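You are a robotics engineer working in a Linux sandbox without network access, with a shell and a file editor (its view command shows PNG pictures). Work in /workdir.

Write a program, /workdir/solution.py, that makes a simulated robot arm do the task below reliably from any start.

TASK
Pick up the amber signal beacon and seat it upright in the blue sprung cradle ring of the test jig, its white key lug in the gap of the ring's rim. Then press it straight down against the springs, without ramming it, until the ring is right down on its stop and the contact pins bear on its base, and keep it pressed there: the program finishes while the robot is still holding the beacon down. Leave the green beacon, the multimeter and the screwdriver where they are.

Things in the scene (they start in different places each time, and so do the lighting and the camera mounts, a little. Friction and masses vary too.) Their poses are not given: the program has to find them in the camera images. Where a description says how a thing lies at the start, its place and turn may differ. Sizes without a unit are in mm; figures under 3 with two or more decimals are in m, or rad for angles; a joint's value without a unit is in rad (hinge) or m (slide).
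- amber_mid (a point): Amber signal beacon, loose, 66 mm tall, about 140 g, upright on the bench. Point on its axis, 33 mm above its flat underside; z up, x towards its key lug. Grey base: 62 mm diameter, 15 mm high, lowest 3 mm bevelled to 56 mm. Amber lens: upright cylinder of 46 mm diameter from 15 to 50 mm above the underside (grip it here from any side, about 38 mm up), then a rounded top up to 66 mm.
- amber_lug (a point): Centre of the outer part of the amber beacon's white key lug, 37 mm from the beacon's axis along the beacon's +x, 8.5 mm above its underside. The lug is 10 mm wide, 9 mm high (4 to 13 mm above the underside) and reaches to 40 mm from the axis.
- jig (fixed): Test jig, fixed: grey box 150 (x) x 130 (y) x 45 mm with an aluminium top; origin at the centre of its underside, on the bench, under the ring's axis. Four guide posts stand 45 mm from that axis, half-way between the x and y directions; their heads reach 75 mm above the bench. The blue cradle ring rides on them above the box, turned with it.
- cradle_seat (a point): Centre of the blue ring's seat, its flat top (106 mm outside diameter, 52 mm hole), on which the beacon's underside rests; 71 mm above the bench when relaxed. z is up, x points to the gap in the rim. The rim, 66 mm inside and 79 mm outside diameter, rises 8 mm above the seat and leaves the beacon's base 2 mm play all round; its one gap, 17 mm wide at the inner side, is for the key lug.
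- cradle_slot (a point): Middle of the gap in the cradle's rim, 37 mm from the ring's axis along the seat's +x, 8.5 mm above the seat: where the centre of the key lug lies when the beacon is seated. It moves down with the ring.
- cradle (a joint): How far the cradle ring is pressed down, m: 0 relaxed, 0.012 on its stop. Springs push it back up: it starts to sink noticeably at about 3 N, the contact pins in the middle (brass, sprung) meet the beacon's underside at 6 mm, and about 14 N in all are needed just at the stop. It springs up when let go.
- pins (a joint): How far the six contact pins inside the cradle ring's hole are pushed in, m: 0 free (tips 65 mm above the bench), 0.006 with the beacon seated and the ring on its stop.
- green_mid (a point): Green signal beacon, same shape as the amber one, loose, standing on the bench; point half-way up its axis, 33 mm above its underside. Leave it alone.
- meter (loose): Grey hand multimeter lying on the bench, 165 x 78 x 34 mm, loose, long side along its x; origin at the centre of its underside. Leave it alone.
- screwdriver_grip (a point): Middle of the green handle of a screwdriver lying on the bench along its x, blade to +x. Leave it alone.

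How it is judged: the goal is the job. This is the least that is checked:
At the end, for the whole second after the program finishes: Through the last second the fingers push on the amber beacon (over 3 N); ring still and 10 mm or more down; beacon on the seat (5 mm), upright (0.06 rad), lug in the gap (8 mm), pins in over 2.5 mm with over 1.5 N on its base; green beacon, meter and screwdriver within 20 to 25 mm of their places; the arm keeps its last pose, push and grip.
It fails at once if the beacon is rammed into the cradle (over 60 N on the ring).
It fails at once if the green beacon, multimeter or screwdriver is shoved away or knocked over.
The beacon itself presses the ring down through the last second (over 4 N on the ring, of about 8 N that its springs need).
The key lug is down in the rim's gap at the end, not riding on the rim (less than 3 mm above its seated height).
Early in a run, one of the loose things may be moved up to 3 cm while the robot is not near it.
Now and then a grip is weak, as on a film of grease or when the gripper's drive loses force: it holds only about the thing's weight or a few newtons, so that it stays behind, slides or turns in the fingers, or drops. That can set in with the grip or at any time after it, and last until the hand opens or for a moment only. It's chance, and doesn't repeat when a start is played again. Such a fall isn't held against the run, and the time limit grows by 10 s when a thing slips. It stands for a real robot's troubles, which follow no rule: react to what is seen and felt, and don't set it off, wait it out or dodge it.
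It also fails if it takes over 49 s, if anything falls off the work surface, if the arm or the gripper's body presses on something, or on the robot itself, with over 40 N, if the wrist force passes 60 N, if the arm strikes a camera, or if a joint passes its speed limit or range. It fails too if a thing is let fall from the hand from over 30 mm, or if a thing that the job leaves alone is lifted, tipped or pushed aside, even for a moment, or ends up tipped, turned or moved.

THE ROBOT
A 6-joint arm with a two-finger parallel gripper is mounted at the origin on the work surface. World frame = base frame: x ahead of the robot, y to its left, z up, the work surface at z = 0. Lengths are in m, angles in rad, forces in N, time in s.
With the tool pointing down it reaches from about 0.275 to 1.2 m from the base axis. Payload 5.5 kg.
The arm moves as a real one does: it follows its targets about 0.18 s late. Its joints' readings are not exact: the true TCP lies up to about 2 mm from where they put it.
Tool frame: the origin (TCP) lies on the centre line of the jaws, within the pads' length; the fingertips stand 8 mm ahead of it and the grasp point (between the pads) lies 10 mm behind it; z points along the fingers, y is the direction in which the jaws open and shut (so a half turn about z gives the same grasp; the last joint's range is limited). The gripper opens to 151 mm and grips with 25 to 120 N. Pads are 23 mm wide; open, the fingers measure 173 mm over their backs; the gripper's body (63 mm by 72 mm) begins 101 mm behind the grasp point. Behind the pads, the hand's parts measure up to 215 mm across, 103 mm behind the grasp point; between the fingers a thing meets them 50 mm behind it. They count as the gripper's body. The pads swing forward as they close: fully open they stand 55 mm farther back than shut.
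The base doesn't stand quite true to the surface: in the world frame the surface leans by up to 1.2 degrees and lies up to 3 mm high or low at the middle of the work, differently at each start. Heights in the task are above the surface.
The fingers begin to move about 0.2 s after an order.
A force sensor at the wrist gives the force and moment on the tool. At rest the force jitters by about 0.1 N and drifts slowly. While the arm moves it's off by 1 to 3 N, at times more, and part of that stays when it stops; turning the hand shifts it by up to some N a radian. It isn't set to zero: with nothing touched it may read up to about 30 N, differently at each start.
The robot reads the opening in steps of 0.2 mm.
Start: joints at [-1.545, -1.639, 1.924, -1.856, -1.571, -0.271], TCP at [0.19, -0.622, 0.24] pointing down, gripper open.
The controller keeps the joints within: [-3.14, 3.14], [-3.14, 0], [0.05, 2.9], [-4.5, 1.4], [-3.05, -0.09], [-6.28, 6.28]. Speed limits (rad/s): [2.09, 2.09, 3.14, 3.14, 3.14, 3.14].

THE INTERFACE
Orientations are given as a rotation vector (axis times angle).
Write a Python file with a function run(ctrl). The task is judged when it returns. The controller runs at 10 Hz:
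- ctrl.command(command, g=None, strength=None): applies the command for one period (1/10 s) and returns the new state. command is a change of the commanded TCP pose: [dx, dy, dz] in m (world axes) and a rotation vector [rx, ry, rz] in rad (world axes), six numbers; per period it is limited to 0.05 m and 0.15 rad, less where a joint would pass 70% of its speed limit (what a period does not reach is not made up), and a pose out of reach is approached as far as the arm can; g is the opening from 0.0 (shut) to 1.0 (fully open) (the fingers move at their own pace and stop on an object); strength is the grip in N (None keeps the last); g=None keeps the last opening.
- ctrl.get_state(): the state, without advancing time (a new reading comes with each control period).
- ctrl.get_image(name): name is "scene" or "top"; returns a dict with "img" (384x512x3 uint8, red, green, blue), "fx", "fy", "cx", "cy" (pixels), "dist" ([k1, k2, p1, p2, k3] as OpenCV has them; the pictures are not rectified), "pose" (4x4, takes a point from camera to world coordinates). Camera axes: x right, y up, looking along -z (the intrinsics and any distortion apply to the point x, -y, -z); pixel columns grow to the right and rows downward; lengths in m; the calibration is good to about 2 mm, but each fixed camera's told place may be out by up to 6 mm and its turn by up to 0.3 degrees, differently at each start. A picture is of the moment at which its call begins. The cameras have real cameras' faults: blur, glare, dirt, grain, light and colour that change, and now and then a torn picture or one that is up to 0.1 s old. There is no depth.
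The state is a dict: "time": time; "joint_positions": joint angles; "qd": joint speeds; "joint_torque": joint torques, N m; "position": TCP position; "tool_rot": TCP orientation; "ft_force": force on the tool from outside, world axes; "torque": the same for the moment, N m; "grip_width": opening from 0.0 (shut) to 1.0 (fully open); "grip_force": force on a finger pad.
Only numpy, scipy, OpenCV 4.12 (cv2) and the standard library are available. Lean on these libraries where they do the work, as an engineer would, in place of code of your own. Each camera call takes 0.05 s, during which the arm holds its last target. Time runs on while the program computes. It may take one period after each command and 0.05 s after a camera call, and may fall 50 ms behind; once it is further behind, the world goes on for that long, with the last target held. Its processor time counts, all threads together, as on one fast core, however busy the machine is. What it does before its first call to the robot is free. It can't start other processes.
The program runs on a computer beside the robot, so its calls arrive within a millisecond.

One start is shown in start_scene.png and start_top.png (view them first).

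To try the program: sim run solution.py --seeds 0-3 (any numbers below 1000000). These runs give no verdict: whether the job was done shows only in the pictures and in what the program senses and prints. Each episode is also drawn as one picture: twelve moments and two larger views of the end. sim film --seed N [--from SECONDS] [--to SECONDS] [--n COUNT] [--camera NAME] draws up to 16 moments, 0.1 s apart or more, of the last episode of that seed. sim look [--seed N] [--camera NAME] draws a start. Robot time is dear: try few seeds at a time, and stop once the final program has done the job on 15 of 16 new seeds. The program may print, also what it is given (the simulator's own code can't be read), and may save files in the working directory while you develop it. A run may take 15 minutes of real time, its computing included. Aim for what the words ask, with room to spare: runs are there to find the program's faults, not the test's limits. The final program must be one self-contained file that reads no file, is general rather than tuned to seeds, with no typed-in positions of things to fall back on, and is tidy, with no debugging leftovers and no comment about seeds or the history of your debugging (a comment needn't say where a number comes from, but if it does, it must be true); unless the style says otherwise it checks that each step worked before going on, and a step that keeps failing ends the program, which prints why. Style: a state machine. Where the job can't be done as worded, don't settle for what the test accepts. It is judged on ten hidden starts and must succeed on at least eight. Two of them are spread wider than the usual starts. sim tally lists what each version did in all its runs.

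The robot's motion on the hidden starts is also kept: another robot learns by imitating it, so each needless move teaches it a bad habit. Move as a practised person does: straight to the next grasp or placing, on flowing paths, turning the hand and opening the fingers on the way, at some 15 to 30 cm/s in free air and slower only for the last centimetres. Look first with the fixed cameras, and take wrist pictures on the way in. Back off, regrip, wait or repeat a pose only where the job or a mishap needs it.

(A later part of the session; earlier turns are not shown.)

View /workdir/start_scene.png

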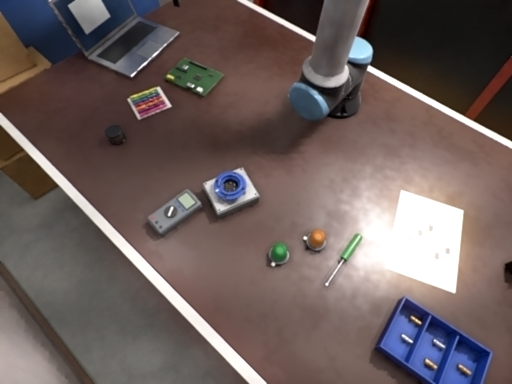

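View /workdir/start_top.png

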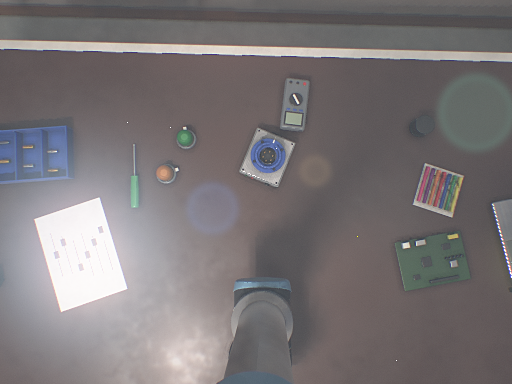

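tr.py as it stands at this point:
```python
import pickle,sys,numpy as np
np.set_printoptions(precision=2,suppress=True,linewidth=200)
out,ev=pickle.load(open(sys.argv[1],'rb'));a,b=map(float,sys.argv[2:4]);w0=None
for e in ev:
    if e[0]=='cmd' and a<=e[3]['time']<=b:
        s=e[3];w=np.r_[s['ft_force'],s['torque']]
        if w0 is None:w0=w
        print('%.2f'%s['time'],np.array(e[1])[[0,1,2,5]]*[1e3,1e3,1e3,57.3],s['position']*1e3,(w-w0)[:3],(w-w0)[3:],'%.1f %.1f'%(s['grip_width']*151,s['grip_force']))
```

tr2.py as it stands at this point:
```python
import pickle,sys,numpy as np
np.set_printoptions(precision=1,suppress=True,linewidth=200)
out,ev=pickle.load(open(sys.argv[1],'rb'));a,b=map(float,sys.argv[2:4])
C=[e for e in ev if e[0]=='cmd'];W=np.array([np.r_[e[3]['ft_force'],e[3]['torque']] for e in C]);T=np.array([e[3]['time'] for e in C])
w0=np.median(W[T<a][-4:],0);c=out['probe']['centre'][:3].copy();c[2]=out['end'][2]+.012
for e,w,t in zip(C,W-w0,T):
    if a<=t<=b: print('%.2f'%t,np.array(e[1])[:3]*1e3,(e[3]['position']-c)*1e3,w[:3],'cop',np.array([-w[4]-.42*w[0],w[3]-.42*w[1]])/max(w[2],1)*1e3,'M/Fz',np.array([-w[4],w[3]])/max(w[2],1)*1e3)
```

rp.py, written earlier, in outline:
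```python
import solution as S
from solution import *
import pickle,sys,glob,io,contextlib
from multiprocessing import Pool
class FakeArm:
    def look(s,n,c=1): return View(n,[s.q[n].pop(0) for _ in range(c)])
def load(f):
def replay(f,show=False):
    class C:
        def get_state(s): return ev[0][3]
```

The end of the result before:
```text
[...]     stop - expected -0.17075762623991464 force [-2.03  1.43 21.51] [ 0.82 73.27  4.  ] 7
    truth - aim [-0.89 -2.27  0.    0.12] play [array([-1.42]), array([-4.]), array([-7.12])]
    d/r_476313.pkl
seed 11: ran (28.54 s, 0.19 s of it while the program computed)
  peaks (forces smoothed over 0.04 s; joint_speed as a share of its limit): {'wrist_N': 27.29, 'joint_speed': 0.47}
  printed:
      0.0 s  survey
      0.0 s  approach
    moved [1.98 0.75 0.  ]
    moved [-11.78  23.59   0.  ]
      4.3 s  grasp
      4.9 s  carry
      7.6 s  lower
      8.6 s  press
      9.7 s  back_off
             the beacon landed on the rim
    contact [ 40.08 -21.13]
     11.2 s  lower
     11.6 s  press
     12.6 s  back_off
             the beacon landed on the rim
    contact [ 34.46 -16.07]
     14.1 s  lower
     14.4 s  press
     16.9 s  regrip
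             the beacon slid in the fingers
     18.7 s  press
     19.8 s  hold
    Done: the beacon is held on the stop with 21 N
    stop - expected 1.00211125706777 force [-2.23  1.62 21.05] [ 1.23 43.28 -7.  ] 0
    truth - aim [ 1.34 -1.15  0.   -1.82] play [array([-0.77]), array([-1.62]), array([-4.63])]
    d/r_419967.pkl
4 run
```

```bash
cd /workdir; python3 tr.py d/r_449595.pkl 4.4 10; echo; python3 tr.py d/r_476313.pkl 2.6 5.2; sim film --seed 9 --from 4.6 --to 10 --n 12; sim film --seed 10 --from 2.5 --to 5.5 --n 12
```

```bash
cd /workdir; python3 tr2.py d/r_419967.pkl 8.55 20 | cut -c1-110; python3 tr.py d/r_419967.pkl 4.6 19 | awk '{print $1,$NF}' | paste -s; python3 tr.py d/r_463110.pkl 7.4 12
```

```text
4.44 [ 0.   0.  -4.1 -0. ] [565.56 238.93  39.69] [0. 0. 0.] [0. 0. 0.] 78.0 0.0
4.54 [ 0.    0.   -2.27 -0.  ] [565.46 239.    33.41] [-0.45 -0.44  0.78] [-0.01 -0.01 -0.  ] 78.0 0.0
4.64 [0. 0. 0. 0.] [565.52 239.07  29.62] [-0.29 -0.29  0.61] [-0.01 -0.   -0.  ] 78.0 0.0
4.74 [0. 0. 0. 0.] [565.52 239.06  27.85] [-0.29 -0.78  0.82] [-0.01 -0.   -0.01] 78.0 0.0
4.84 [0. 0. 0. 0.] [565.58 239.04  27.21] [-0.37 -0.38  0.9 ] [-0.01 -0.01  0.01] 63.6 0.0
4.94 [0. 0. 0. 0.] [565.56 239.1   27.03] [ 0.14 -0.32  1.53] [-0.06 -0.17  0.01] 47.7 0.1
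5.04 [0. 0. 0. 0.] [566.25 239.13  27.57] [-1.99 -0.93 10.37] [-0.06  0.61  0.01] 43.5 62.3
5.14 [0. 0. 0. 0.] [566.27 239.12  27.56] [-2.14 -0.6  10.76] [-0.07  0.71  0.02] 43.5 62.3
5.24 [0.   0.   2.83 0.  ] [566.2  239.13  27.67] [ 0.66 -0.27  1.78] [ 0.05 -0.31 -0.01] 43.5 61.5
5.34 [0.   0.   8.18 0.  ] [565.38 239.02  28.78] [-0.38 -0.75 -1.86] [-0.02  0.03  0.01] 43.5 61.8
5.44 [ 0.    0.   13.75  0.  ] [565.24 238.97  33.95] [-0.37 -0.3  -2.23] [-0.01  0.02  0.  ] 43.5 61.8
5.54 [ 0.    0.   19.25 -0.07] [565.32 238.99  44.02] [-0.12 -0.37 -1.39] [-0.02  0.03  0.  ] 43.5 61.8
5.64 [-0.4  -1.5  23.51 -2.08] [565.48 238.87  59.28] [-0.53 -0.47 -1.95] [0.   0.01 0.01] 43.5 61.8
5.74 [-1.79 -6.79 19.27 -4.22] [565.46 237.83  78.83] [ 0.26 -0.62 -0.31] [ 0.11 -0.03  0.  ] 43.5 61.9
5.84 [ -3.36 -12.73  13.8   -5.95] [564.63 233.56  98.72] [-0.12  1.05 -0.62] [ 0.19 -0.03 -0.01] 43.5 61.9
5.94 [ -4.48 -16.96   7.34  -7.43] [562.44 224.59 115.41] [-0.62  0.57  0.5 ] [ 0.2  -0.03 -0.02] 43.5 61.9
6.04 [ -4.78 -18.1    2.16  -7.45] [558.87 211.11 126.9 ] [0.4  0.14 0.11] [ 0.15 -0.01 -0.06] 43.5 61.9
6.14 [ -4.82 -18.26   0.07  -7.45] [554.5  194.78 133.14] [ 0.07 -0.22 -0.48] [ 0.11  0.01 -0.06] 43.5 61.9
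6.24 [ -4.82 -18.26   0.    -7.45] [549.75 177.23 135.73] [-1.33 -0.04 -0.14] [ 0.12  0.01 -0.09] 43.5 61.9
6.34 [ -4.82 -18.26   0.    -7.45] [544.93 159.19 136.64] [-1.75  0.13 -1.01] [ 0.13 -0.   -0.1 ] 43.5 61.9
6.44 [ -4.82 -18.26   0.    -7.45] [540.09 141.03 136.93] [-2.09 -0.51 -1.34] [ 0.15 -0.01 -0.12] 43.5 61.9
6.54 [ -4.82 -18.26   0.    -7.45] [535.27 122.82 137.03] [-0.38  1.47 -1.42] [ 0.17 -0.04 -0.12] 43.5 61.9
6.64 [ -4.82 -18.26   0.    -7.45] [530.44 104.57 137.04] [-1.96  1.42 -0.84] [ 0.19 -0.05 -0.14] 43.5 61.9
6.74 [ -4.82 -18.26   0.    -7.45] [525.61  86.27 137.04] [-1.96 -0.02 -1.28] [ 0.21 -0.08 -0.14] 43.5 61.9
6.84 [ -4.82 -18.26   0.    -7.45] [520.8   68.05 137.04] [-1.95  0.4  -0.82] [ 0.22 -0.12 -0.14] 43.5 61.9
6.94 [ -4.82 -18.26   0.    -7.45] [515.96  49.81 137.01] [-2.24 -0.79 -0.35] [ 0.23 -0.13 -0.14] 43.5 61.9
7.04 [ -4.82 -18.26   0.    -7.45] [511.15  31.59 137.01] [-2.53  0.67 -1.14] [ 0.23 -0.16 -0.13] 43.5 61.9
7.14 [ -4.82 -18.26   0.    -7.45] [506.36  13.31 137.  ] [-1.98  0.25 -0.91] [ 0.24 -0.18 -0.12] 43.5 61.9
7.24 [ -4.82 -18.26   0.    -7.45] [501.52  -4.91 136.99] [-2.42  1.05 -1.48] [ 0.25 -0.22 -0.11] 43.5 61.9
7.34 [ -4.82 -18.26   0.    -7.45] [496.72 -23.14 137.  ] [-1.86  0.33 -0.56] [ 0.24 -0.24 -0.1 ] 43.5 61.9
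7.44 [ -4.82 -18.26   0.    -7.45] [491.92 -41.4  136.98] [-2.56  0.73 -0.55] [ 0.24 -0.27 -0.08] 43.5 61.9
7.54 [ -4.82 -18.26   0.    -7.45] [487.09 -59.64 136.99] [-2.6   0.97 -1.11] [ 0.22 -0.3  -0.05] 43.5 61.9
7.64 [ -4.82 -18.26   0.    -7.45] [482.28 -77.85 136.96] [-2.7   1.46 -0.52] [ 0.21 -0.33 -0.04] 43.5 61.9
7.74 [ -4.83 -18.31   0.    -7.45] [477.52 -96.17 137.  ] [-2.09  1.65 -0.54] [ 0.19 -0.35 -0.02] 43.5 61.9
7.84 [ -5.68 -21.49   0.    -7.2 ] [ 472.62 -114.55  136.95] [-1.1   2.65 -1.74] [ 0.24 -0.39  0.01] 43.5 61.9
7.94 [ -5.98 -22.64   0.    -4.77] [ 467.39 -134.55  136.92] [-2.05  2.58 -1.15] [ 0.21 -0.41  0.03] 43.5 61.9
8.09 [ -7.66 -25.17  -0.79  -1.92] [ 459.83 -162.8   136.91] [-1.8   2.7  -0.62] [ 0.27 -0.46  0.05] 43.5 61.9
8.24 [ -3.72 -13.11 -11.44  -1.72] [ 452.67 -187.7   135.65] [-0.59  1.58  0.42] [ 0.02 -0.39  0.07] 43.5 61.9
8.39 [-0.5  -0.91 -2.95 -0.69] [ 447.68 -203.71  128.16] [-2.22  0.87 -1.6 ] [-0.09 -0.35  0.07] 43.5 61.9
8.54 [-0.06 -0.16 -3.5  -0.32] [ 445.76 -209.19  123.21] [-2.26  1.09 -0.16] [ 0.04 -0.39  0.08] 43.5 61.9
8.69 [ 0.14  0.04 -3.5  -0.1 ] [ 445.29 -210.55  119.46] [-1.76  2.24 -0.55] [ 0.08 -0.4   0.08] 43.5 61.9
8.84 [ 0.01 -0.04 -3.5  -0.03] [ 445.24 -210.81  115.91] [-1.45  2.03 -0.59] [ 0.1  -0.42  0.09] 43.5 61.9
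8.99 [ 0.17  0.12 -3.5  -0.01] [ 445.33 -210.86  112.42] [-1.66  2.89  2.26] [ 0.43 -0.19  0.06] 43.5 62.1
9.09 [ 0.01  0.03 -2.2   0.  ] [ 445.49 -210.95  110.05] [-3.13  2.6   3.13] [0.41 0.11 0.04] 43.5 62.3
9.19 [-0.03  0.03 -1.23  0.  ] [ 445.69 -211.02  107.84] [-3.17  6.69 14.88] [ 1.64  0.5  -0.04] 43.5 63.4
9.29 [-0.04  0.19 -0.6   0.  ] [ 446.32 -211.38  106.9 ] [-5.15 11.48 30.63] [ 3.24  1.63 -0.18] 43.5 65.0
9.39 [-0.03  0.09  0.11  0.  ] [ 446.76 -211.66  106.53] [-5.72 13.11 37.45] [ 3.74  2.04 -0.23] 43.5 65.7
9.49 [-0.03  0.1   0.19  0.  ] [ 446.94 -211.8   106.41] [-5.69 12.53 38.25] [ 3.35  1.93 -0.21] 43.5 65.7
9.59 [-0.03  0.09  0.2   0.  ] [ 446.98 -211.87  106.44] [-4.83 10.21 36.33] [ 2.57  1.57 -0.16] 43.5 65.5
9.69 [-0.03  0.08  0.18  0.  ] [ 446.98 -211.9   106.57] [-3.89  8.08 33.42] [ 1.8   1.18 -0.09] 43.5 65.2
9.79 [-0.02  0.06  0.14  0.  ] [ 446.9  -211.84  106.65] [-3.34  6.25 30.74] [ 1.1   0.8  -0.03] 43.5 65.0
9.89 [-0.01  0.04  0.11  0.  ] [ 446.88 -211.82  106.76] [-2.42  4.72 28.27] [0.51 0.47 0.01] 43.5 64.8
9.99 [-0.    0.03  0.08  0.  ] [ 446.83 -211.78  106.81] [-1.84  3.44 26.74] [0.07 0.21 0.05] 43.5 64.6

2.69 [19.15 37.14 -4.2   1.49] [ 434.99 -150.34  186.75] [0. 0. 0.] [0. 0. 0.] 78.0 0.0
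2.84 [19.15 37.14 -4.2   1.49] [ 457.72 -105.83  181.75] [0.04 0.95 0.33] [-0.01  0.03  0.  ] 78.0 0.0
2.94 [19.15 37.14 -4.2   1.49] [473.17 -76.43 178.53] [-0.15  0.53  0.69] [-0.02 -0.    0.  ] 78.0 0.0
3.09 [19.15 37.14 -4.2   1.49] [495.92 -31.79 173.54] [-0.37 -0.37  0.07] [-0.02  0.04  0.01] 78.0 0.0
3.19 [19.15 37.14 -4.2   1.48] [511.3   -2.35 170.32] [-1.04 -0.12  0.07] [-0.05  0.01  0.01] 78.0 0.0
3.34 [19.15 37.14 -4.2   1.13] [534.11  42.44 165.31] [-0.32  0.04 -0.33] [-0.05  0.03  0.02] 78.0 0.0
3.44 [19.07 36.98 -5.42  0.67] [549.5   71.93 162.01] [ 0.87 -0.04  1.12] [-0.08  0.    0.02] 78.0 0.0
3.59 [ 15.21  29.49 -19.67   0.2 ] [572.23 116.06 155.28] [0.27 1.04 2.07] [ 0.05 -0.04  0.02] 78.0 0.0
3.69 [  6.48  12.57 -35.4    0.  ] [585.45 140.88 143.2 ] [1.19 1.99 4.47] [ 0.25 -0.19  0.03] 78.0 0.0
3.79 [  0.39   0.75 -21.89   0.  ] [594.98 159.79 119.54] [1.56 2.2  1.29] [ 0.39 -0.25  0.02] 78.0 0.0
3.89 [  0.     0.   -16.57   0.  ] [598.93 169.42  94.64] [1.32 1.91 0.21] [ 0.24 -0.17  0.02] 78.0 0.0
3.99 [  0.     0.   -12.26   0.  ] [600.31 173.17  74.31] [ 0.59  1.99 -0.25] [ 0.12 -0.09  0.02] 78.0 0.0
4.09 [ 0.   0.  -9.1  0. ] [600.71 174.48  58.66] [ 1.03  1.37 -0.1 ] [ 0.08 -0.08  0.03] 78.0 0.0
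4.19 [ 0.    0.   -6.73  0.  ] [600.85 174.94  46.9 ] [0.75 1.07 0.36] [ 0.06 -0.06  0.03] 78.0 0.0
4.29 [ 0.    0.   -3.93  0.  ] [600.84 175.05  38.14] [0.15 1.11 0.64] [ 0.05 -0.07  0.02] 78.0 0.0
4.39 [ 0.    0.   -2.04  0.  ] [600.84 175.11  32.15] [0.56 0.43 0.63] [ 0.05 -0.06  0.02] 78.0 0.0
4.49 [0. 0. 0. 0.] [600.8  175.13  28.49] [0.49 0.63 0.32] [ 0.05 -0.08  0.03] 78.0 0.0
4.59 [0. 0. 0. 0.] [600.84 175.14  26.86] [0.5  0.04 0.39] [ 0.06 -0.07  0.03] 78.0 0.0
4.69 [0. 0. 0. 0.] [600.88 175.16  26.32] [0.31 0.41 0.44] [ 0.05 -0.08  0.03] 63.6 0.0
4.79 [0. 0. 0. 0.] [600.88 175.15  26.09] [-0.8  -0.05  1.13] [-0.18  0.23  0.01] 47.7 0.3
4.89 [0. 0. 0. 0.] [601.58 175.17  26.63] [-0.16  1.05  6.98] [0.18 0.16 0.02] 36.8 56.5
4.99 [0. 0. 0. 0.] [601.53 175.16  26.56] [-0.4   1.13  8.16] [0.04 0.22 0.  ] 36.8 56.4
5.14 [0.   0.   2.77 0.  ] [601.46 175.17  26.72] [0.78 0.49 1.38] [ 0.06 -0.34  0.03] 36.8 56.0
picture: /workdir/pics/part_1_9.png
picture: /workdir/pics/part_2_10.png
```

```text
8.64 [-0.  -0.  -2.5] [ 2.4 -0.6  0.2] [-0.6  1.   3.5] cop [ 21.  -72.1] M/Fz [-51.7  43.5]
8.74 [-0.   0.  -2.2] [ 2.4 -0.7 -2.2] [-1.1  1.1  4.6] cop [ 56.9 -55.4] M/Fz [-47.1  41.2]
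8.84 [-0.   0.  -2.2] [ 2.4 -0.7 -4.5] [-1.4  0.9  6.1] cop [ 44.3 -23.8] M/Fz [-50.   34.8]
8.94 [-0.   0.  -1.2] [ 2.4 -0.7 -6.6] [-1.3  0.8  6.7] cop [ 35.9 -15.2] M/Fz [-46.8  33.1]
9.04 [-0.   0.  -0.6] [ 2.5 -0.8 -8.2] [-1.7  0.7  8. ] cop [47.1 -7.7] M/Fz [-43.9  30.6]
9.14 [-0.1  0.  -0.4] [ 2.4 -0.8 -9.2] [-1.8  1.2  9.5] cop [ 21.7 -15.4] M/Fz [-59.   37.3]
9.24 [-0.1  0.  -0.4] [ 2.4 -0.8 -9.8] [-2.3  1.3 10.2] cop [ 33.8 -15. ] M/Fz [-60.5  38.3]
9.34 [-0.1  0.  -0.4] [  2.4  -0.8 -10.2] [-2.2  1.8 10.7] cop [ 28.  -31.5] M/Fz [-58.1  38.2]
9.44 [-0.1  0.1 -0.4] [  2.4  -0.8 -10.6] [-2.3  1.8 11.6] cop [ 31.5 -29. ] M/Fz [-50.3  34.7]
9.54 [-0.1  0.1 -0.4] [  2.4  -0.8 -11. ] [-2.9  1.9 13.6] cop [ 29.8 -22. ] M/Fz [-59.5  36.3]
9.64 [-0.1  0.1 -0.4] [  2.4  -0.9 -11.2] [-3.3  2.3 16.2] cop [ 24.3 -22.6] M/Fz [-62.  37.]
9.74 [-0.1  0.1 -0.4] [  2.5  -0.9 -11.4] [-3.7  2.7 18.3] cop [ 25.3 -25.6] M/Fz [-60.   36.4]
9.84 [0. 0. 0.] [  2.5  -0.9 -11.7] [-4.2  2.7 19.9] cop [ 31.1 -21.7] M/Fz [-57.4  36.1]
9.94 [0. 0. 0.] [  2.5  -0.9 -11.8] [-4.3  2.8 20.6] cop [ 33.6 -23.9] M/Fz [-53.8  34. ]
10.04 [0. 0. 0.] [  2.5  -0.9 -11.8] [-4.2  2.9 20.4] cop [ 32.2 -25.5] M/Fz [-54.   34.4]
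10.14 [0.  0.  2.8] [  2.5  -0.9 -11.7] [-1.9  1.8 16.2] cop [ 28.7 -25.1] M/Fz [-20.1  22.6]
10.24 [0.  0.  7.2] [  2.3  -0.7 -10.4] [0.9 0.3 9.9] cop [ 15.1 -28.5] M/Fz [ 51.8 -14.9]
10.34 [0. 0. 6.] [ 2.1 -0.5 -6.3] [ 1.2 -0.1  5.4] cop [ 32.1 -41.8] M/Fz [123.9 -48.6]
10.44 [0.  0.  3.7] [ 2.  -0.5 -1.1] [1.  0.3 4. ] cop [ 22.9 -83.5] M/Fz [127.3 -53. ]
10.54 [0.  0.  0.1] [ 1.8 -0.3  3.1] [ 0.5  0.1 -0.2] cop [-223.7  -19.2] M/Fz [-20.9   9. ]
10.64 [0. 0. 0.] [ 1.6 -0.2  5.2] [-0.   0.2  0.2] cop [  8.3 -68.9] M/Fz [-7.8  0.7]
10.74 [0. 0. 0.] [ 1.5 -0.1  6. ] [ 0.4  0.3 -0.3] cop [-167.  -126.7] M/Fz [-5.8  5.5]
10.84 [0. 0. 0.] [ 1.5 -0.   6.2] [ 0.3  0.2 -0.3] cop [-122.5  -69.9] M/Fz [ 1.2 -6.4]
10.94 [0. 0. 0.] [ 1.5 -0.1  6.4] [ 0.2  0.1 -0.2] cop [-79.6 -22.2] M/Fz [-6.7  7.6]
11.04 [-1.3  0.5  0. ] [ 1.4 -0.   6.4] [0.4 0.1 0.5] cop [-159.   -45.8] M/Fz [ 25.9 -11.8]
11.14 [-0.1  0.1  0. ] [0.8 0.2 6.5] [-0.   0.4 -0.5] cop [   3.8 -146.8] M/Fz [-13.2   5.8]
11.24 [0. 0. 0.] [0.3 0.4 6.4] [ 0.2  0.  -0.2] cop [-87.2  -5.7] M/Fz [-21.9   0.5]
11.34 [ 0.   0.  -2.5] [0.1 0.4 6.3] [0.3 0.2 0.5] cop [-151.9  -74.1] M/Fz [-12.8   4.2]
11.44 [ 0.   0.  -2.5] [0.1 0.4 5. ] [-0.1  0.2 -0.3] cop [ 20.4 -67.3] M/Fz [-17.2  -1.4]
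11.54 [ 0.   0.  -2.5] [0.  0.5 3. ] [ 0.1  0.2 -0.2] cop [ -55.2 -105.4] M/Fz [-17.  -2.]
11.64 [ 0.   0.  -2.5] [0.2 0.3 0.9] [0.2 0.1 3.5] cop [-27.4 -24.8] M/Fz [-0.3 -9. ]
11.74 [ 0.   0.  -2.2] [ 0.3  0.3 -1.5] [0.  0.3 4.1] cop [-38.6 -26.2] M/Fz [-37.4   6.3]
11.84 [ 0.   0.  -2.2] [ 0.3  0.3 -3.7] [-0.7  0.2  5.9] cop [ 5.5 -3.3] M/Fz [-41.1  14.1]
11.94 [-0.   0.  -1.3] [ 0.3  0.3 -5.9] [-1.1  1.   6.6] cop [ 14.3 -44.3] M/Fz [-58.5  20.3]
12.04 [-0.   0.  -0.6] [ 0.3  0.2 -7.6] [-1.6  1.2  7.3] cop [ 27.5 -45.5] M/Fz [-61.3  24.2]
12.14 [-0.1  0.  -0.4] [ 0.4  0.2 -8.6] [-1.7  1.2  9.1] cop [ 10.7 -27.3] M/Fz [-68.4  28.5]
12.24 [-0.1  0.  -0.4] [ 0.3  0.2 -9.3] [-1.8  1.1  9.5] cop [ 20. -22.] M/Fz [-60.4  27.3]
12.34 [-0.1  0.  -0.4] [ 0.3  0.2 -9.7] [-2.3  1.  10.1] cop [ 29.6 -11.8] M/Fz [-66.2  31.1]
12.44 [-0.1  0.  -0.4] [  0.3   0.2 -10.1] [-1.8  1.3 10.6] cop [ 11.6 -22.8] M/Fz [-59.5  30.4]
12.54 [-0.1  0.  -0.4] [  0.3   0.2 -10.4] [-3.7  2.1 15. ] cop [ 26.3 -19.6] M/Fz [-77.1  40.1]
12.64 [-0.1  0.1 -0.4] [  0.4   0.1 -10.5] [-4.9  2.7 18.7] cop [ 27.6 -18.1] M/Fz [-81.6  42.9]
12.74 [0. 0. 0.] [  0.4  -0.  -10.7] [-6.1  3.4 22.1] cop [ 26.3 -14.6] M/Fz [-90.1  49.3]
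12.84 [0. 0. 0.] [  0.5  -0.1 -10.7] [-5.3  2.8 21.9] cop [ 31.7 -16.5] M/Fz [-70.9  37.7]
12.94 [0. 0. 0.] [  0.5  -0.1 -10.8] [-5.7  3.  22.3] cop [ 33.5 -17. ] M/Fz [-73.   39.7]
13.04 [0.  0.  2.8] [  0.5  -0.1 -10.6] [-3.   1.9 17.9] cop [ 27.4 -14.2] M/Fz [-44.2  30.2]
13.14 [0.  0.  7.1] [ 0.3  0.1 -9.4] [ 1.3 -0.4  8.8] cop [ 37.  -22.7] M/Fz [ 97.3 -40.9]
13.24 [0.  0.  5.9] [ 0.2  0.2 -5.3] [ 1.  -0.3  6.1] cop [ 72.1 -41.9] M/Fz [143.5 -60.3]
13.34 [0.  0.  3.4] [ 0.1  0.3 -0.2] [ 1.6 -0.2  3.2] cop [ 16.6 -72.2] M/Fz [ 222.3 -102.1]
13.44 [0.  0.  0.1] [-0.2  0.5  3.7] [ 0.2  0.2 -0.1] cop [-135.   -80.3] M/Fz [-51.1  22.9]
13.54 [0. 0. 0.] [-0.4  0.7  5.7] [0.2 0.4 0.3] cop [ -80.5 -157.7] M/Fz [-12.1   6.8]
13.64 [0. 0. 0.] [-0.4  0.7  6.5] [ 0.   0.2 -0.2] cop [-20.9 -77.3] M/Fz [-7.5  0.9]
13.74 [0. 0. 0.] [-0.5  0.8  6.7] [ 0.2 -0.3 -0.2] cop [-91.6 118.4] M/Fz [-23.1   3.4]
13.84 [0. 0. 0.] [-0.5  0.8  6.8] [-0.1  0.3 -0.3] cop [   4.7 -120.8] M/Fz [-23.4  -1.1]
13.94 [-0.9  0.5  0. ] [-0.6  0.8  6.8] [ 0.4  0.2 -0.2] cop [-155.7  -86.4] M/Fz [ 7.2 -9.2]
14.04 [-0.  0.  0.] [-1.   1.   6.8] [0.1 0.8 0.3] cop [ -59.8 -311.9] M/Fz [-19.9   4.1]
14.14 [0. 0. 0.] [-1.3  1.2  6.8] [-0.   0.3 -0.1] cop [  -0.4 -132.7] M/Fz [-19.2   4.3]
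14.24 [ 0.   0.  -2.5] [-1.4  1.2  6.7] [0.2 0.5 0.5] cop [ -89.7 -223.3] M/Fz [-2.1 -7.6]
14.34 [ 0.   0.  -2.5] [-1.4  1.2  5.5] [-0.1  0.7  0. ] cop [  43.7 -310.5] M/Fz [ 1.3 -5.9]
14.44 [ 0.   0.  -2.5] [-1.2  1.   3.6] [ 1.3 -0.6  3. ] cop [-21.7 -31.1] M/Fz [ 166.9 -110.7]
14.54 [ 0.  -0.  -2.2] [-1.   0.9  1.5] [ 2.  -1.3  3.8] cop [-54.2  39.8] M/Fz [ 160.9 -108.9]
14.64 [ 0.1 -0.1 -2.2] [-0.9  0.8 -0.7] [ 2.5 -0.8  5. ] cop [-51.9 -33.2] M/Fz [ 152.9 -103.2]
14.74 [ 0.1 -0.  -1.6] [-0.7  0.7 -2.7] [ 2.5 -0.9  5.6] cop [-22.3 -43.7] M/Fz [ 163.  -111.1]
14.84 [ 0.1 -0.  -0.8] [-0.5  0.6 -4.4] [ 3.  -0.9  6.6] cop [-35.  -50.2] M/Fz [ 157.1 -105.2]
14.94 [ 0.1 -0.  -0.4] [-0.4  0.5 -5.6] [ 3.1 -1.5  7.3] cop [-32.5 -15.6] M/Fz [ 147.3 -100.6]
15.04 [ 0.1 -0.1 -0.4] [-0.2  0.4 -6.4] [ 3.1 -1.9  7. ] cop [-24.2   6.9] M/Fz [ 158.3 -107. ]
15.14 [ 0.1 -0.1 -0.4] [-0.1  0.3 -6.9] [ 3.2 -1.7  7.5] cop [-27.7   0. ] M/Fz [150.3 -97.3]
15.24 [ 0.1 -0.1 -0.4] [ 0.   0.2 -7.3] [ 4.8 -1.2  7.2] cop [-23.9 -31.5] M/Fz [ 259.5 -104.5]
15.34 [ 0.2 -0.1 -0.4] [ 0.3  0.1 -7.6] [ 3.7 -1.3  7.1] cop [ 11.8 -39.9] M/Fz [ 228.8 -119.6]
15.44 [ 0.1 -0.1 -0.4] [ 0.3  0.  -8.1] [ 2.6 -1.3  7.4] cop [ 27.7 -25.2] M/Fz [177.7 -97.3]
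15.54 [ 0.1 -0.1 -0.4] [ 0.4 -0.  -8.5] [ 1.5 -0.5  8.3] cop [ 30.3 -36.9] M/Fz [103.2 -64. ]
15.64 [ 0.  -0.  -0.4] [ 0.4 -0.  -9. ] [ 1.4 -0.5  9. ] cop [  2.  -23.6] M/Fz [ 68.2 -47.8]
15.74 [ 0.  -0.  -0.4] [ 0.4 -0.1 -9.4] [ 0.4 -0.2  9.5] cop [ 20.4 -20.9] M/Fz [ 39.3 -31.5]
15.84 [ 0.  -0.  -0.4] [ 0.5 -0.1 -9.7] [-0.   0.1 10.3] cop [ 20.9 -26. ] M/Fz [ 20.6 -20.1]
15.94 [ 0.   0.  -0.4] [  0.5  -0.1 -10.1] [-0.2  0.3 10.6] cop [ 15.6 -22.5] M/Fz [  7.6 -10.6]
16.04 [ 0.   0.  -0.4] [  0.5  -0.1 -10.5] [-0.6  0.7 10.9] cop [ 22.3 -33.1] M/Fz [-2.6 -6.4]
16.14 [-0.   0.  -0.4] [  0.5  -0.1 -10.9] [-0.8  0.4 11.5] cop [ 18.5 -14.8] M/Fz [-9.8 -1.6]
16.24 [-0.  -0.  -0.4] [  0.6  -0.1 -11.2] [-2.1  1.2 14.6] cop [ 20.8 -18.2] M/Fz [-39.5  15.5]
16.34 [-0.1  0.  -0.4] [  0.6  -0.2 -11.5] [-2.9  1.7 16.9] cop [ 18.9 -17.6] M/Fz [-53.3  24.8]
16.44 [-0.1  0.  -0.4] [  0.6  -0.3 -11.8] [-0.3 -3.1 11.3] cop [11.2 -5. ] M/Fz [   0.1 -120.3]
16.54 [-0.  -0.1 -0.4] [  0.5  -0.6 -12.2] [-1.  -4.9 11.6] cop [20.6  6.4] M/Fz [ -14.8 -170.8]
16.64 [-0.  -0.2 -0.4] [  0.5  -0.8 -12.6] [-0.9 -4.1 12.1] cop [ 13.6 -12. ] M/Fz [ -16.8 -153.6]
16.74 [-0.  -0.2 -0.4] [  0.5  -0.9 -13. ] [-1.  -3.5 12.7] cop [14.  -6.1] M/Fz [ -17.6 -122.2]
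16.84 [-0.  -0.1 -0.4] [  0.5  -0.9 -13.4] [-1.1 -2.7 13.2] cop [17.1 -8.5] M/Fz [-16.5 -94.5]
16.94 [-0.  -0.1 -0.4] [  0.5  -1.  -13.8] [-0.8 -1.9 13.7] cop [ 6.7 -9.1] M/Fz [-16.5 -68.1]
17.04 [0. 0. 2.] [  0.4  -1.1 -14. ] [-0.6 -1.5 13.3] cop [16.1 -9.3] M/Fz [ -1.6 -55.3]
17.14 [0. 0. 2.] [  0.4  -1.1 -13.3] [-0.4 -1.6 12.6] cop [13.  -3.2] M/Fz [  0.7 -56.3]
17.24 [0. 0. 2.] [  0.4  -1.  -11.8] [ 0.5 -1.7 10.9] cop [  9.5 -13.6] M/Fz [ 27.9 -80.1]
17.34 [0. 0. 2.] [  0.3  -1.  -10.1] [ 1.1 -2.6  8.3] cop [20.  -2.2] M/Fz [  74.3 -132.2]
17.44 [0. 0. 2.] [ 0.3 -1.  -8.2] [ 2.1 -3.2  5.8] cop [ 3.9 -2.2] M/Fz [ 154.  -234.1]
17.54 [0. 0. 2.] [ 0.2 -0.9 -6.4] [ 3.1 -3.7  4.1] cop [-28.9   8.4] M/Fz [ 285.6 -370.6]
17.64 [0. 0. 2.] [ 0.2 -1.  -4.4] [ 3.7 -3.8  3.4] cop [-81.9   7.7] M/Fz [ 375.1 -456.9]
17.74 [0. 0. 0.] [ 0.2 -0.9 -2.6] [ 3.4 -3.8  2.9] cop [-35.6  10.9] M/Fz [ 459.6 -548.9]
17.84 [0. 0. 0.] [ 0.1 -0.8 -1.8] [ 5.7 -4.6 -3.1] cop [-81.8  -4.1] M/Fz [ 2301.2 -1930.4]
17.94 [0. 0. 0.] [-0.4 -0.3 -1.8] [-0.2  0.3  1.4] cop [ 19.8 -90.5] M/Fz [-36.6   9.1]
18.04 [0. 0. 0.] [-0.5 -0.3 -1.7] [0.2 0.2 1. ] cop [-95.9 -77.2] M/Fz [ 0.3 -5.3]
18.14 [0. 0. 0.] [-0.5 -0.2 -1.7] [0.2 0.3 1.3] cop [ -65.  -112.9] M/Fz [-6.3 -2.7]
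18.24 [0.  0.  0.8] [-0.5 -0.2 -1.6] [0.4 0.1 0.9] cop [-176.8  -37.2] M/Fz [-16.9  -4.6]
18.34 [0. 0. 0.] [-0.5 -0.2 -1.3] [ 0.2 -0.   1.1] cop [-88.2   9.3] M/Fz [-6.9 -3.5]
18.44 [0. 0. 0.] [-0.5 -0.2 -1.1] [0.1 0.2 0.9] cop [-80.6 -79.6] M/Fz [-26.2   0.7]
18.54 [0. 0. 0.] [-0.5 -0.2 -0.9] [ 2.2 -0.6  2.8] cop [ 69.1 -35.6] M/Fz [ 396.2 -130.7]
18.64 [0. 0. 0.] [-0.1 -0.4 -0.6] [2.6 0.7 2.9] cop [-41.8 -63.4] M/Fz [335.8  33.5]
18.74 [0. 0. 0.] [-0.1 -0.4 -0.6] [2.7 0.7 2.7] cop [-54.2 -71.8] M/Fz [354.7  35.4]
18.84 [ 0.1  0.  -2.2] [-0.1 -0.4 -0.7] [2.3 0.9 3.5] cop [-50.4 -53.3] M/Fz [227.5  54.6]
18.94 [ 0.1  0.  -2.2] [-0.  -0.3 -1.8] [1.8 0.9 4.1] cop [-28.7 -33.7] M/Fz [153.7  62.5]
19.04 [ 0.1  0.  -2.2] [ 0.  -0.3 -3.6] [1.3 1.4 4.8] cop [-15.7 -51.1] M/Fz [96.2 73.2]
19.14 [ 0.   0.  -2.2] [ 0.1 -0.3 -5.7] [0.9 1.7 5.8] cop [-27.3 -44.7] M/Fz [38.  80.9]
19.24 [ 0.   0.  -1.4] [ 0.1 -0.4 -7.6] [-0.2  2.1  9.1] cop [-29.3 -17.5] M/Fz [-37.4  79. ]
19.34 [-0.   0.  -0.6] [ 0.2 -0.3 -9.3] [-1.   2.5 11. ] cop [-29.1 -18.2] M/Fz [-68.   77.5]
19.44 [-0.   0.1 -0.4] [  0.2  -0.3 -10.3] [-1.7  3.  12.2] cop [-27.5 -26.2] M/Fz [-86.4  76.7]
19.54 [-0.1  0.1 -0.4] [  0.2  -0.4 -10.9] [-2.2  2.7 13.3] cop [-19.5 -15.2] M/Fz [-90.3  69.1]
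19.64 [-0.1  0.1 -0.4] [  0.2  -0.4 -11.4] [-2.2  2.6 14. ] cop [-21.8 -16.6] M/Fz [-89.1  60.3]
19.74 [-0.1  0.1 -0.4] [  0.2  -0.4 -11.7] [-2.   2.2 14.4] cop [-26.1  -9.8] M/Fz [-85.5  53.8]
19.84 [-0.1  0.1 -0.4] [  0.2  -0.3 -12. ] [-4.3  3.7 21.1] cop [-19.   -6.4] M/Fz [-104.4   67.9]
19.94 [-0.  0. -0.] [  0.2  -0.4 -12.1] [-5.3  4.6 25.9] cop [-23.6  -5. ] M/Fz [-109.3   69.6]
4.64 0.0	4.74 0.0	4.84 61.6	4.94 61.6	5.04 61.3	5.14 61.7	5.24 61.7	5.34 61.7	5.44 61.7	5.54 61.7	5.64 61.7	5.74 61.7	5.84 61.7	5.94 61.7	6.04 61.7	6.14 61.7	6.24 61.7	6.34 61.7	6.44 61.7	6.54 61.7	6.64 61.7	6.74 61.7	6.84 61.7	6.94 61.7	7.04 61.7	7.14 61.7	7.29 61.7	7.44 61.7	7.59 61.7	7.74 61.7	7.89 61.7	8.04 61.7	8.19 61.7	8.34 61.7	8.44 61.7	8.54 61.7	8.64 62.1	8.74 62.2	8.84 62.3	8.94 62.4	9.04 62.5	9.14 62.6	9.24 62.7	9.34 62.8	9.44 62.8	9.54 63.1	9.64 63.3	9.74 63.6	9.84 63.7	9.94 63.8	10.04 63.8	10.14 63.3	10.24 62.8	10.34 62.3	10.44 62.1	10.54 61.8	10.64 61.8	10.74 61.8	10.84 61.7	10.94 61.7	11.04 61.7	11.14 61.8	11.24 61.7	11.34 61.7	11.44 61.7	11.54 61.7	11.64 62.1	11.74 62.2	11.84 62.3	11.94 62.4	12.04 62.5	12.14 62.6	12.24 62.7	12.34 62.8	12.44 62.8	12.54 63.3	12.64 63.7	12.74 64.0	12.84 63.9	12.94 64.0	13.04 63.6	13.14 62.7	13.24 62.3	13.34 62.1	13.44 61.9	13.54 61.9	13.64 61.9	13.74 61.9	13.84 61.9	13.94 61.9	14.04 61.9	14.14 61.9	14.24 61.9	14.34 61.9	14.44 62.2	14.54 62.3	14.64 62.4	14.74 62.5	14.84 62.5	14.94 62.6	15.04 62.6	15.14 62.6	15.24 62.6	15.34 62.6	15.44 62.6	15.54 62.7	15.64 62.7	15.74 62.7	15.84 62.8	15.94 62.8	16.04 62.9	16.14 62.9	16.24 63.4	16.34 63.6	16.44 63.0	16.54 63.1	16.64 63.1	16.74 63.2	16.84 63.2	16.94 63.3	17.04 63.3	17.14 63.2	17.24 63.0	17.34 62.8	17.44 62.5	17.54 62.4	17.64 62.3	17.74 62.2	17.84 62.1	17.94 0.0	18.04 0.0	18.14 0.0	18.24 0.0	18.34 0.0	18.44 0.0	18.54 1.7	18.64 62.4	18.74 62.4	18.84 62.4	18.94 62.4
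7.45 [ 0.04  0.95 -3.5   2.  ] [516.47 -76.63 109.21] [0. 0. 0.] [0. 0. 0.] 43.7 61.6
7.55 [ 0.01  0.29 -2.5   0.6 ] [516.56 -75.68 106.66] [ 0.09 -0.21  0.31] [0.01 0.01 0.  ] 43.7 61.6
7.65 [ 0.    0.09 -2.5   0.18] [516.58 -75.05 103.99] [-0.17  0.35  0.03] [-0.    0.01 -0.  ] 43.7 61.6
7.75 [ 0.    0.03 -2.5   0.05] [516.76 -74.65 101.53] [0.79 2.15 3.32] [ 0.73 -0.12 -0.01] 43.7 61.9
7.85 [ 0.02  0.07 -2.2   0.  ] [516.88 -74.5   99.16] [0.46 2.78 4.22] [ 0.95 -0.15 -0.02] 43.7 61.9
7.95 [ 0.01  0.1  -2.2   0.  ] [517.02 -74.43  96.91] [0.6  2.89 5.22] [ 1.15 -0.2  -0.02] 43.7 62.0
8.05 [ 0.02  0.1  -1.16  0.  ] [517.06 -74.31  94.76] [0.97 3.44 6.26] [ 1.28 -0.25 -0.01] 43.7 62.1
8.15 [ 0.03  0.12 -0.58  0.  ] [517.13 -74.22  93.15] [0.97 3.41 6.9 ] [ 1.38 -0.31 -0.01] 43.7 62.2
8.25 [ 0.03  0.12 -0.4   0.  ] [517.2  -74.13  92.1 ] [1.19 3.85 6.92] [ 1.46 -0.38 -0.02] 43.7 62.3
8.35 [ 0.04  0.14 -0.4   0.  ] [517.29 -74.03  91.5 ] [1.29 4.12 7.25] [ 1.45 -0.38 -0.01] 43.7 62.3
8.45 [ 0.04  0.15 -0.4   0.  ] [517.34 -73.89  91.01] [1.24 4.36 7.66] [ 1.5  -0.45 -0.01] 43.7 62.4
8.55 [ 0.04  0.16 -0.4   0.  ] [517.4  -73.77  90.61] [1.43 4.06 7.78] [ 1.44 -0.46 -0.01] 43.7 62.4
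8.65 [ 0.05  0.15 -0.4   0.  ] [517.42 -73.5   90.13] [1.51 6.37 7.1 ] [ 2.57 -0.46  0.02] 43.7 62.3
8.75 [ 0.05  0.24 -0.4   0.  ] [517.46 -73.25  89.67] [2.18 5.39 6.77] [ 2.12 -0.69  0.04] 43.7 62.3
8.85 [0. 0. 2. 0.] [517.5  -73.18  89.48] [2.17 3.93 6.72] [ 1.62 -0.62  0.05] 43.7 62.4
8.95 [0. 0. 2. 0.] [517.45 -73.13  90.24] [2.22 3.54 5.17] [ 1.4  -0.63  0.05] 43.7 62.3
9.05 [0. 0. 2. 0.] [517.49 -73.12  91.77] [2.41 3.01 4.41] [ 1.24 -0.78  0.05] 43.7 62.3
9.15 [0. 0. 2. 0.] [517.47 -73.09  93.56] [2.81 2.81 3.61] [ 1.17 -0.91  0.05] 43.7 62.1
9.25 [0. 0. 0. 0.] [517.48 -73.11  95.37] [2.06 3.07 2.91] [ 1.14 -0.94  0.05] 43.7 62.0
9.35 [0. 0. 0. 0.] [517.41 -73.09  96.28] [2.51 3.08 1.8 ] [ 1.1  -0.92  0.03] 43.7 61.9
9.45 [0. 0. 0. 0.] [517.07 -73.18  96.45] [-0.18  0.07  1.29] [-0.02  0.02 -0.  ] 58.1 0.0
9.55 [0. 0. 0. 0.] [517.05 -73.21  96.58] [-0.17  0.45  1.01] [-0.01  0.01 -0.01] 62.1 0.0
9.65 [0. 0. 0. 0.] [517.03 -73.19  96.62] [-0.22  0.35  1.09] [-0.02  0.01 -0.01] 62.1 0.0
9.75 [0.   0.   1.02 0.  ] [517.03 -73.22  96.68] [0.06 0.07 0.81] [-0.02  0.   -0.01] 62.1 0.0
9.85 [0. 0. 0. 0.] [517.03 -73.21  97.13] [-0.13  0.05  1.06] [-0.01  0.   -0.  ] 62.1 0.0
9.95 [0. 0. 0. 0.] [517.07 -73.2   97.49] [0.12 0.02 1.37] [-0.02  0.01 -0.01] 62.1 0.0
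10.05 [0. 0. 0. 0.] [517.06 -73.24  97.61] [-0.19  0.04  0.86] [-0.02  0.   -0.01] 47.7 0.0
10.15 [0. 0. 0. 0.] [517.07 -73.22  97.7 ] [-0.49  0.21  2.53] [ 0.07  0.23 -0.  ] 43.5 62.4
10.25 [0. 0. 0. 0.] [517.1  -73.25  97.72] [-0.64  0.34  2.68] [ 0.07  0.23 -0.  ] 43.5 62.4
10.35 [-0.01  0.01 -2.2   0.  ] [517.09 -73.25  97.59] [-0.57  0.4   3.11] [ 0.1   0.29 -0.  ] 43.5 62.5
10.45 [-0.01  0.01 -2.2   0.  ] [517.16 -73.28  96.54] [-0.95  0.36  3.61] [ 0.12  0.35 -0.01] 43.5 62.5
10.55 [-0.02  0.01 -2.2   0.  ] [517.15 -73.27  94.77] [-1.27  0.58  4.2 ] [ 0.16  0.5  -0.  ] 43.5 62.6
10.65 [-0.03  0.02 -2.2   0.  ] [517.12 -73.25  92.73] [-1.2   0.58  5.8 ] [ 0.2   0.55 -0.02] 43.5 62.8
10.75 [-0.03  0.02 -1.35  0.  ] [517.19 -73.3   90.74] [-1.49  0.86  8.02] [ 0.31  0.8  -0.01] 43.5 63.0
10.85 [-0.04  0.03 -0.6   0.  ] [517.27 -73.34  89.21] [-2.28  0.87 10.26] [ 0.41  1.01 -0.01] 43.5 63.3
10.95 [-0.07  0.03 -0.4   0.  ] [517.28 -73.32  88.16] [-2.58  1.05 11.75] [ 0.5   1.19 -0.01] 43.5 63.5
11.05 [-0.09  0.04 -0.4   0.  ] [517.29 -73.32  87.54] [-2.7   1.16 12.7 ] [ 0.53  1.27 -0.01] 43.5 63.6
11.15 [-0.09  0.04 -0.4   0.  ] [517.27 -73.36  87.08] [-2.73  1.51 13.17] [ 0.52  1.25 -0.01] 43.7 63.6
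11.25 [-0.09  0.05 -0.4   0.  ] [517.29 -73.36  86.74] [-2.44  1.26 13.66] [ 0.49  1.18 -0.01] 43.7 63.7
11.35 [-0.08  0.04 -0.4   0.  ] [517.26 -73.34  86.36] [-2.26  1.03 13.9 ] [ 0.44  1.1  -0.01] 43.7 63.7
11.45 [-0.07  0.04 -0.4   0.  ] [517.22 -73.33  86.  ] [-2.44  1.35 15.56] [ 0.45  1.1  -0.02] 43.7 64.0
11.55 [-0.08  0.05 -0.4   0.  ] [517.33 -73.37  85.9 ] [-5.42  2.79 23.79] [ 1.13  2.36 -0.03] 43.7 64.7
11.65 [-0.05  0.03  0.02  0.  ] [517.52 -73.41  85.84] [-5.91  3.36 27.45] [ 1.34  2.69 -0.04] 43.7 65.1
11.75 [-0.06  0.03  0.07  0.  ] [517.52 -73.43  85.77] [-6.62  3.52 29.45] [ 1.46  2.95 -0.04] 43.7 65.3
11.85 [-0.06  0.03  0.09  0.  ] [517.53 -73.42  85.82] [-5.95  3.34 28.48] [ 1.32  2.7  -0.02] 43.7 65.3
11.95 [-0.06  0.03  0.08  0.  ] [517.48 -73.42  85.82] [-4.69  2.41 26.4 ] [ 1.06  2.16 -0.02] 43.7 65.0
```

View /workdir/pics/part_1_9.png

```bash
cd /workdir; cat > t12.py <<'E'
from rp import *
rows=[]
for f in sys.argv[1:]:
    out,ev=load(f'd/r_{f}.pkl');r=[];last=None;g=0
    for e in ev:
        if e[0]=='cmd':last=e[3];g=g or last['grip_force']>20
        elif g and e[1]=='scene':
            v=View('scene',[e[2]]);c=v.project(last['position']-[0,0,.02]);r.append(cv2.resize(cv2.getRectSubPix(e[2]['img'],(64,64),tuple(map(float,c))),(256,256),interpolation=cv2.INTER_CUBIC))
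    rows.append(np.hstack(r[-6:]))
    if len(sys.argv)>1 and f=='476313':
        for e in ev[6:]:
            if e[0]=='cmd':last=e[3]
            elif last['time']<4.5: v=View(e[1],[e[2]]);print(e[1],last['time'],spot([v],'amber',np.array([.6,.17,0])))
cv2.imwrite('f.png',np.vstack(rows)[...,::-1])
E
python3 t12.py 449595 419967 463110 476313
```

View /workdir/f.png

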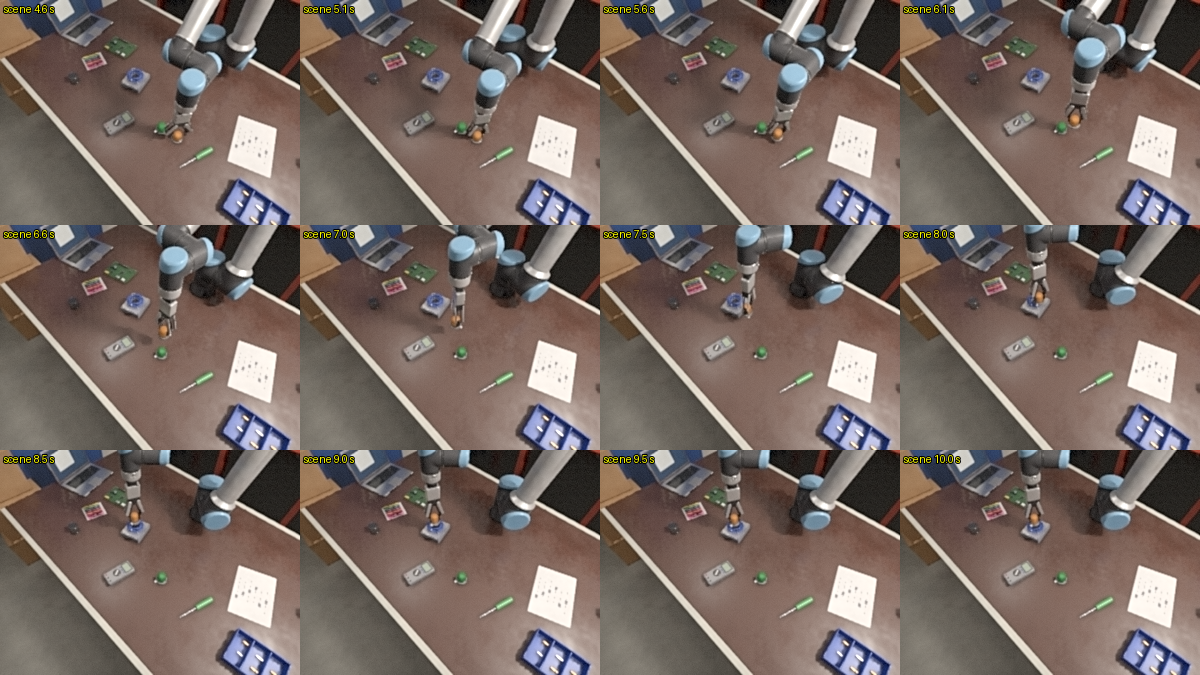

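```text
scene 2.1917 [(array([0.6, 0.2, 0. ]), 0.9349864721298218)]
scene 2.4417 [(array([0.6, 0.2, 0. ]), 0.933856725692749)]
scene 2.6917 [(array([0.6, 0.2, 0. ]), 0.9346697926521301)]
scene 2.9417 [(array([0.6, 0.2, 0. ]), 0.933566153049469)]
scene 3.1917 [(array([0.6, 0.2, 0. ]), 0.9341166019439697)]
scene 3.4417 [(array([0.6, 0.2, 0. ]), 0.9343295693397522)]
```

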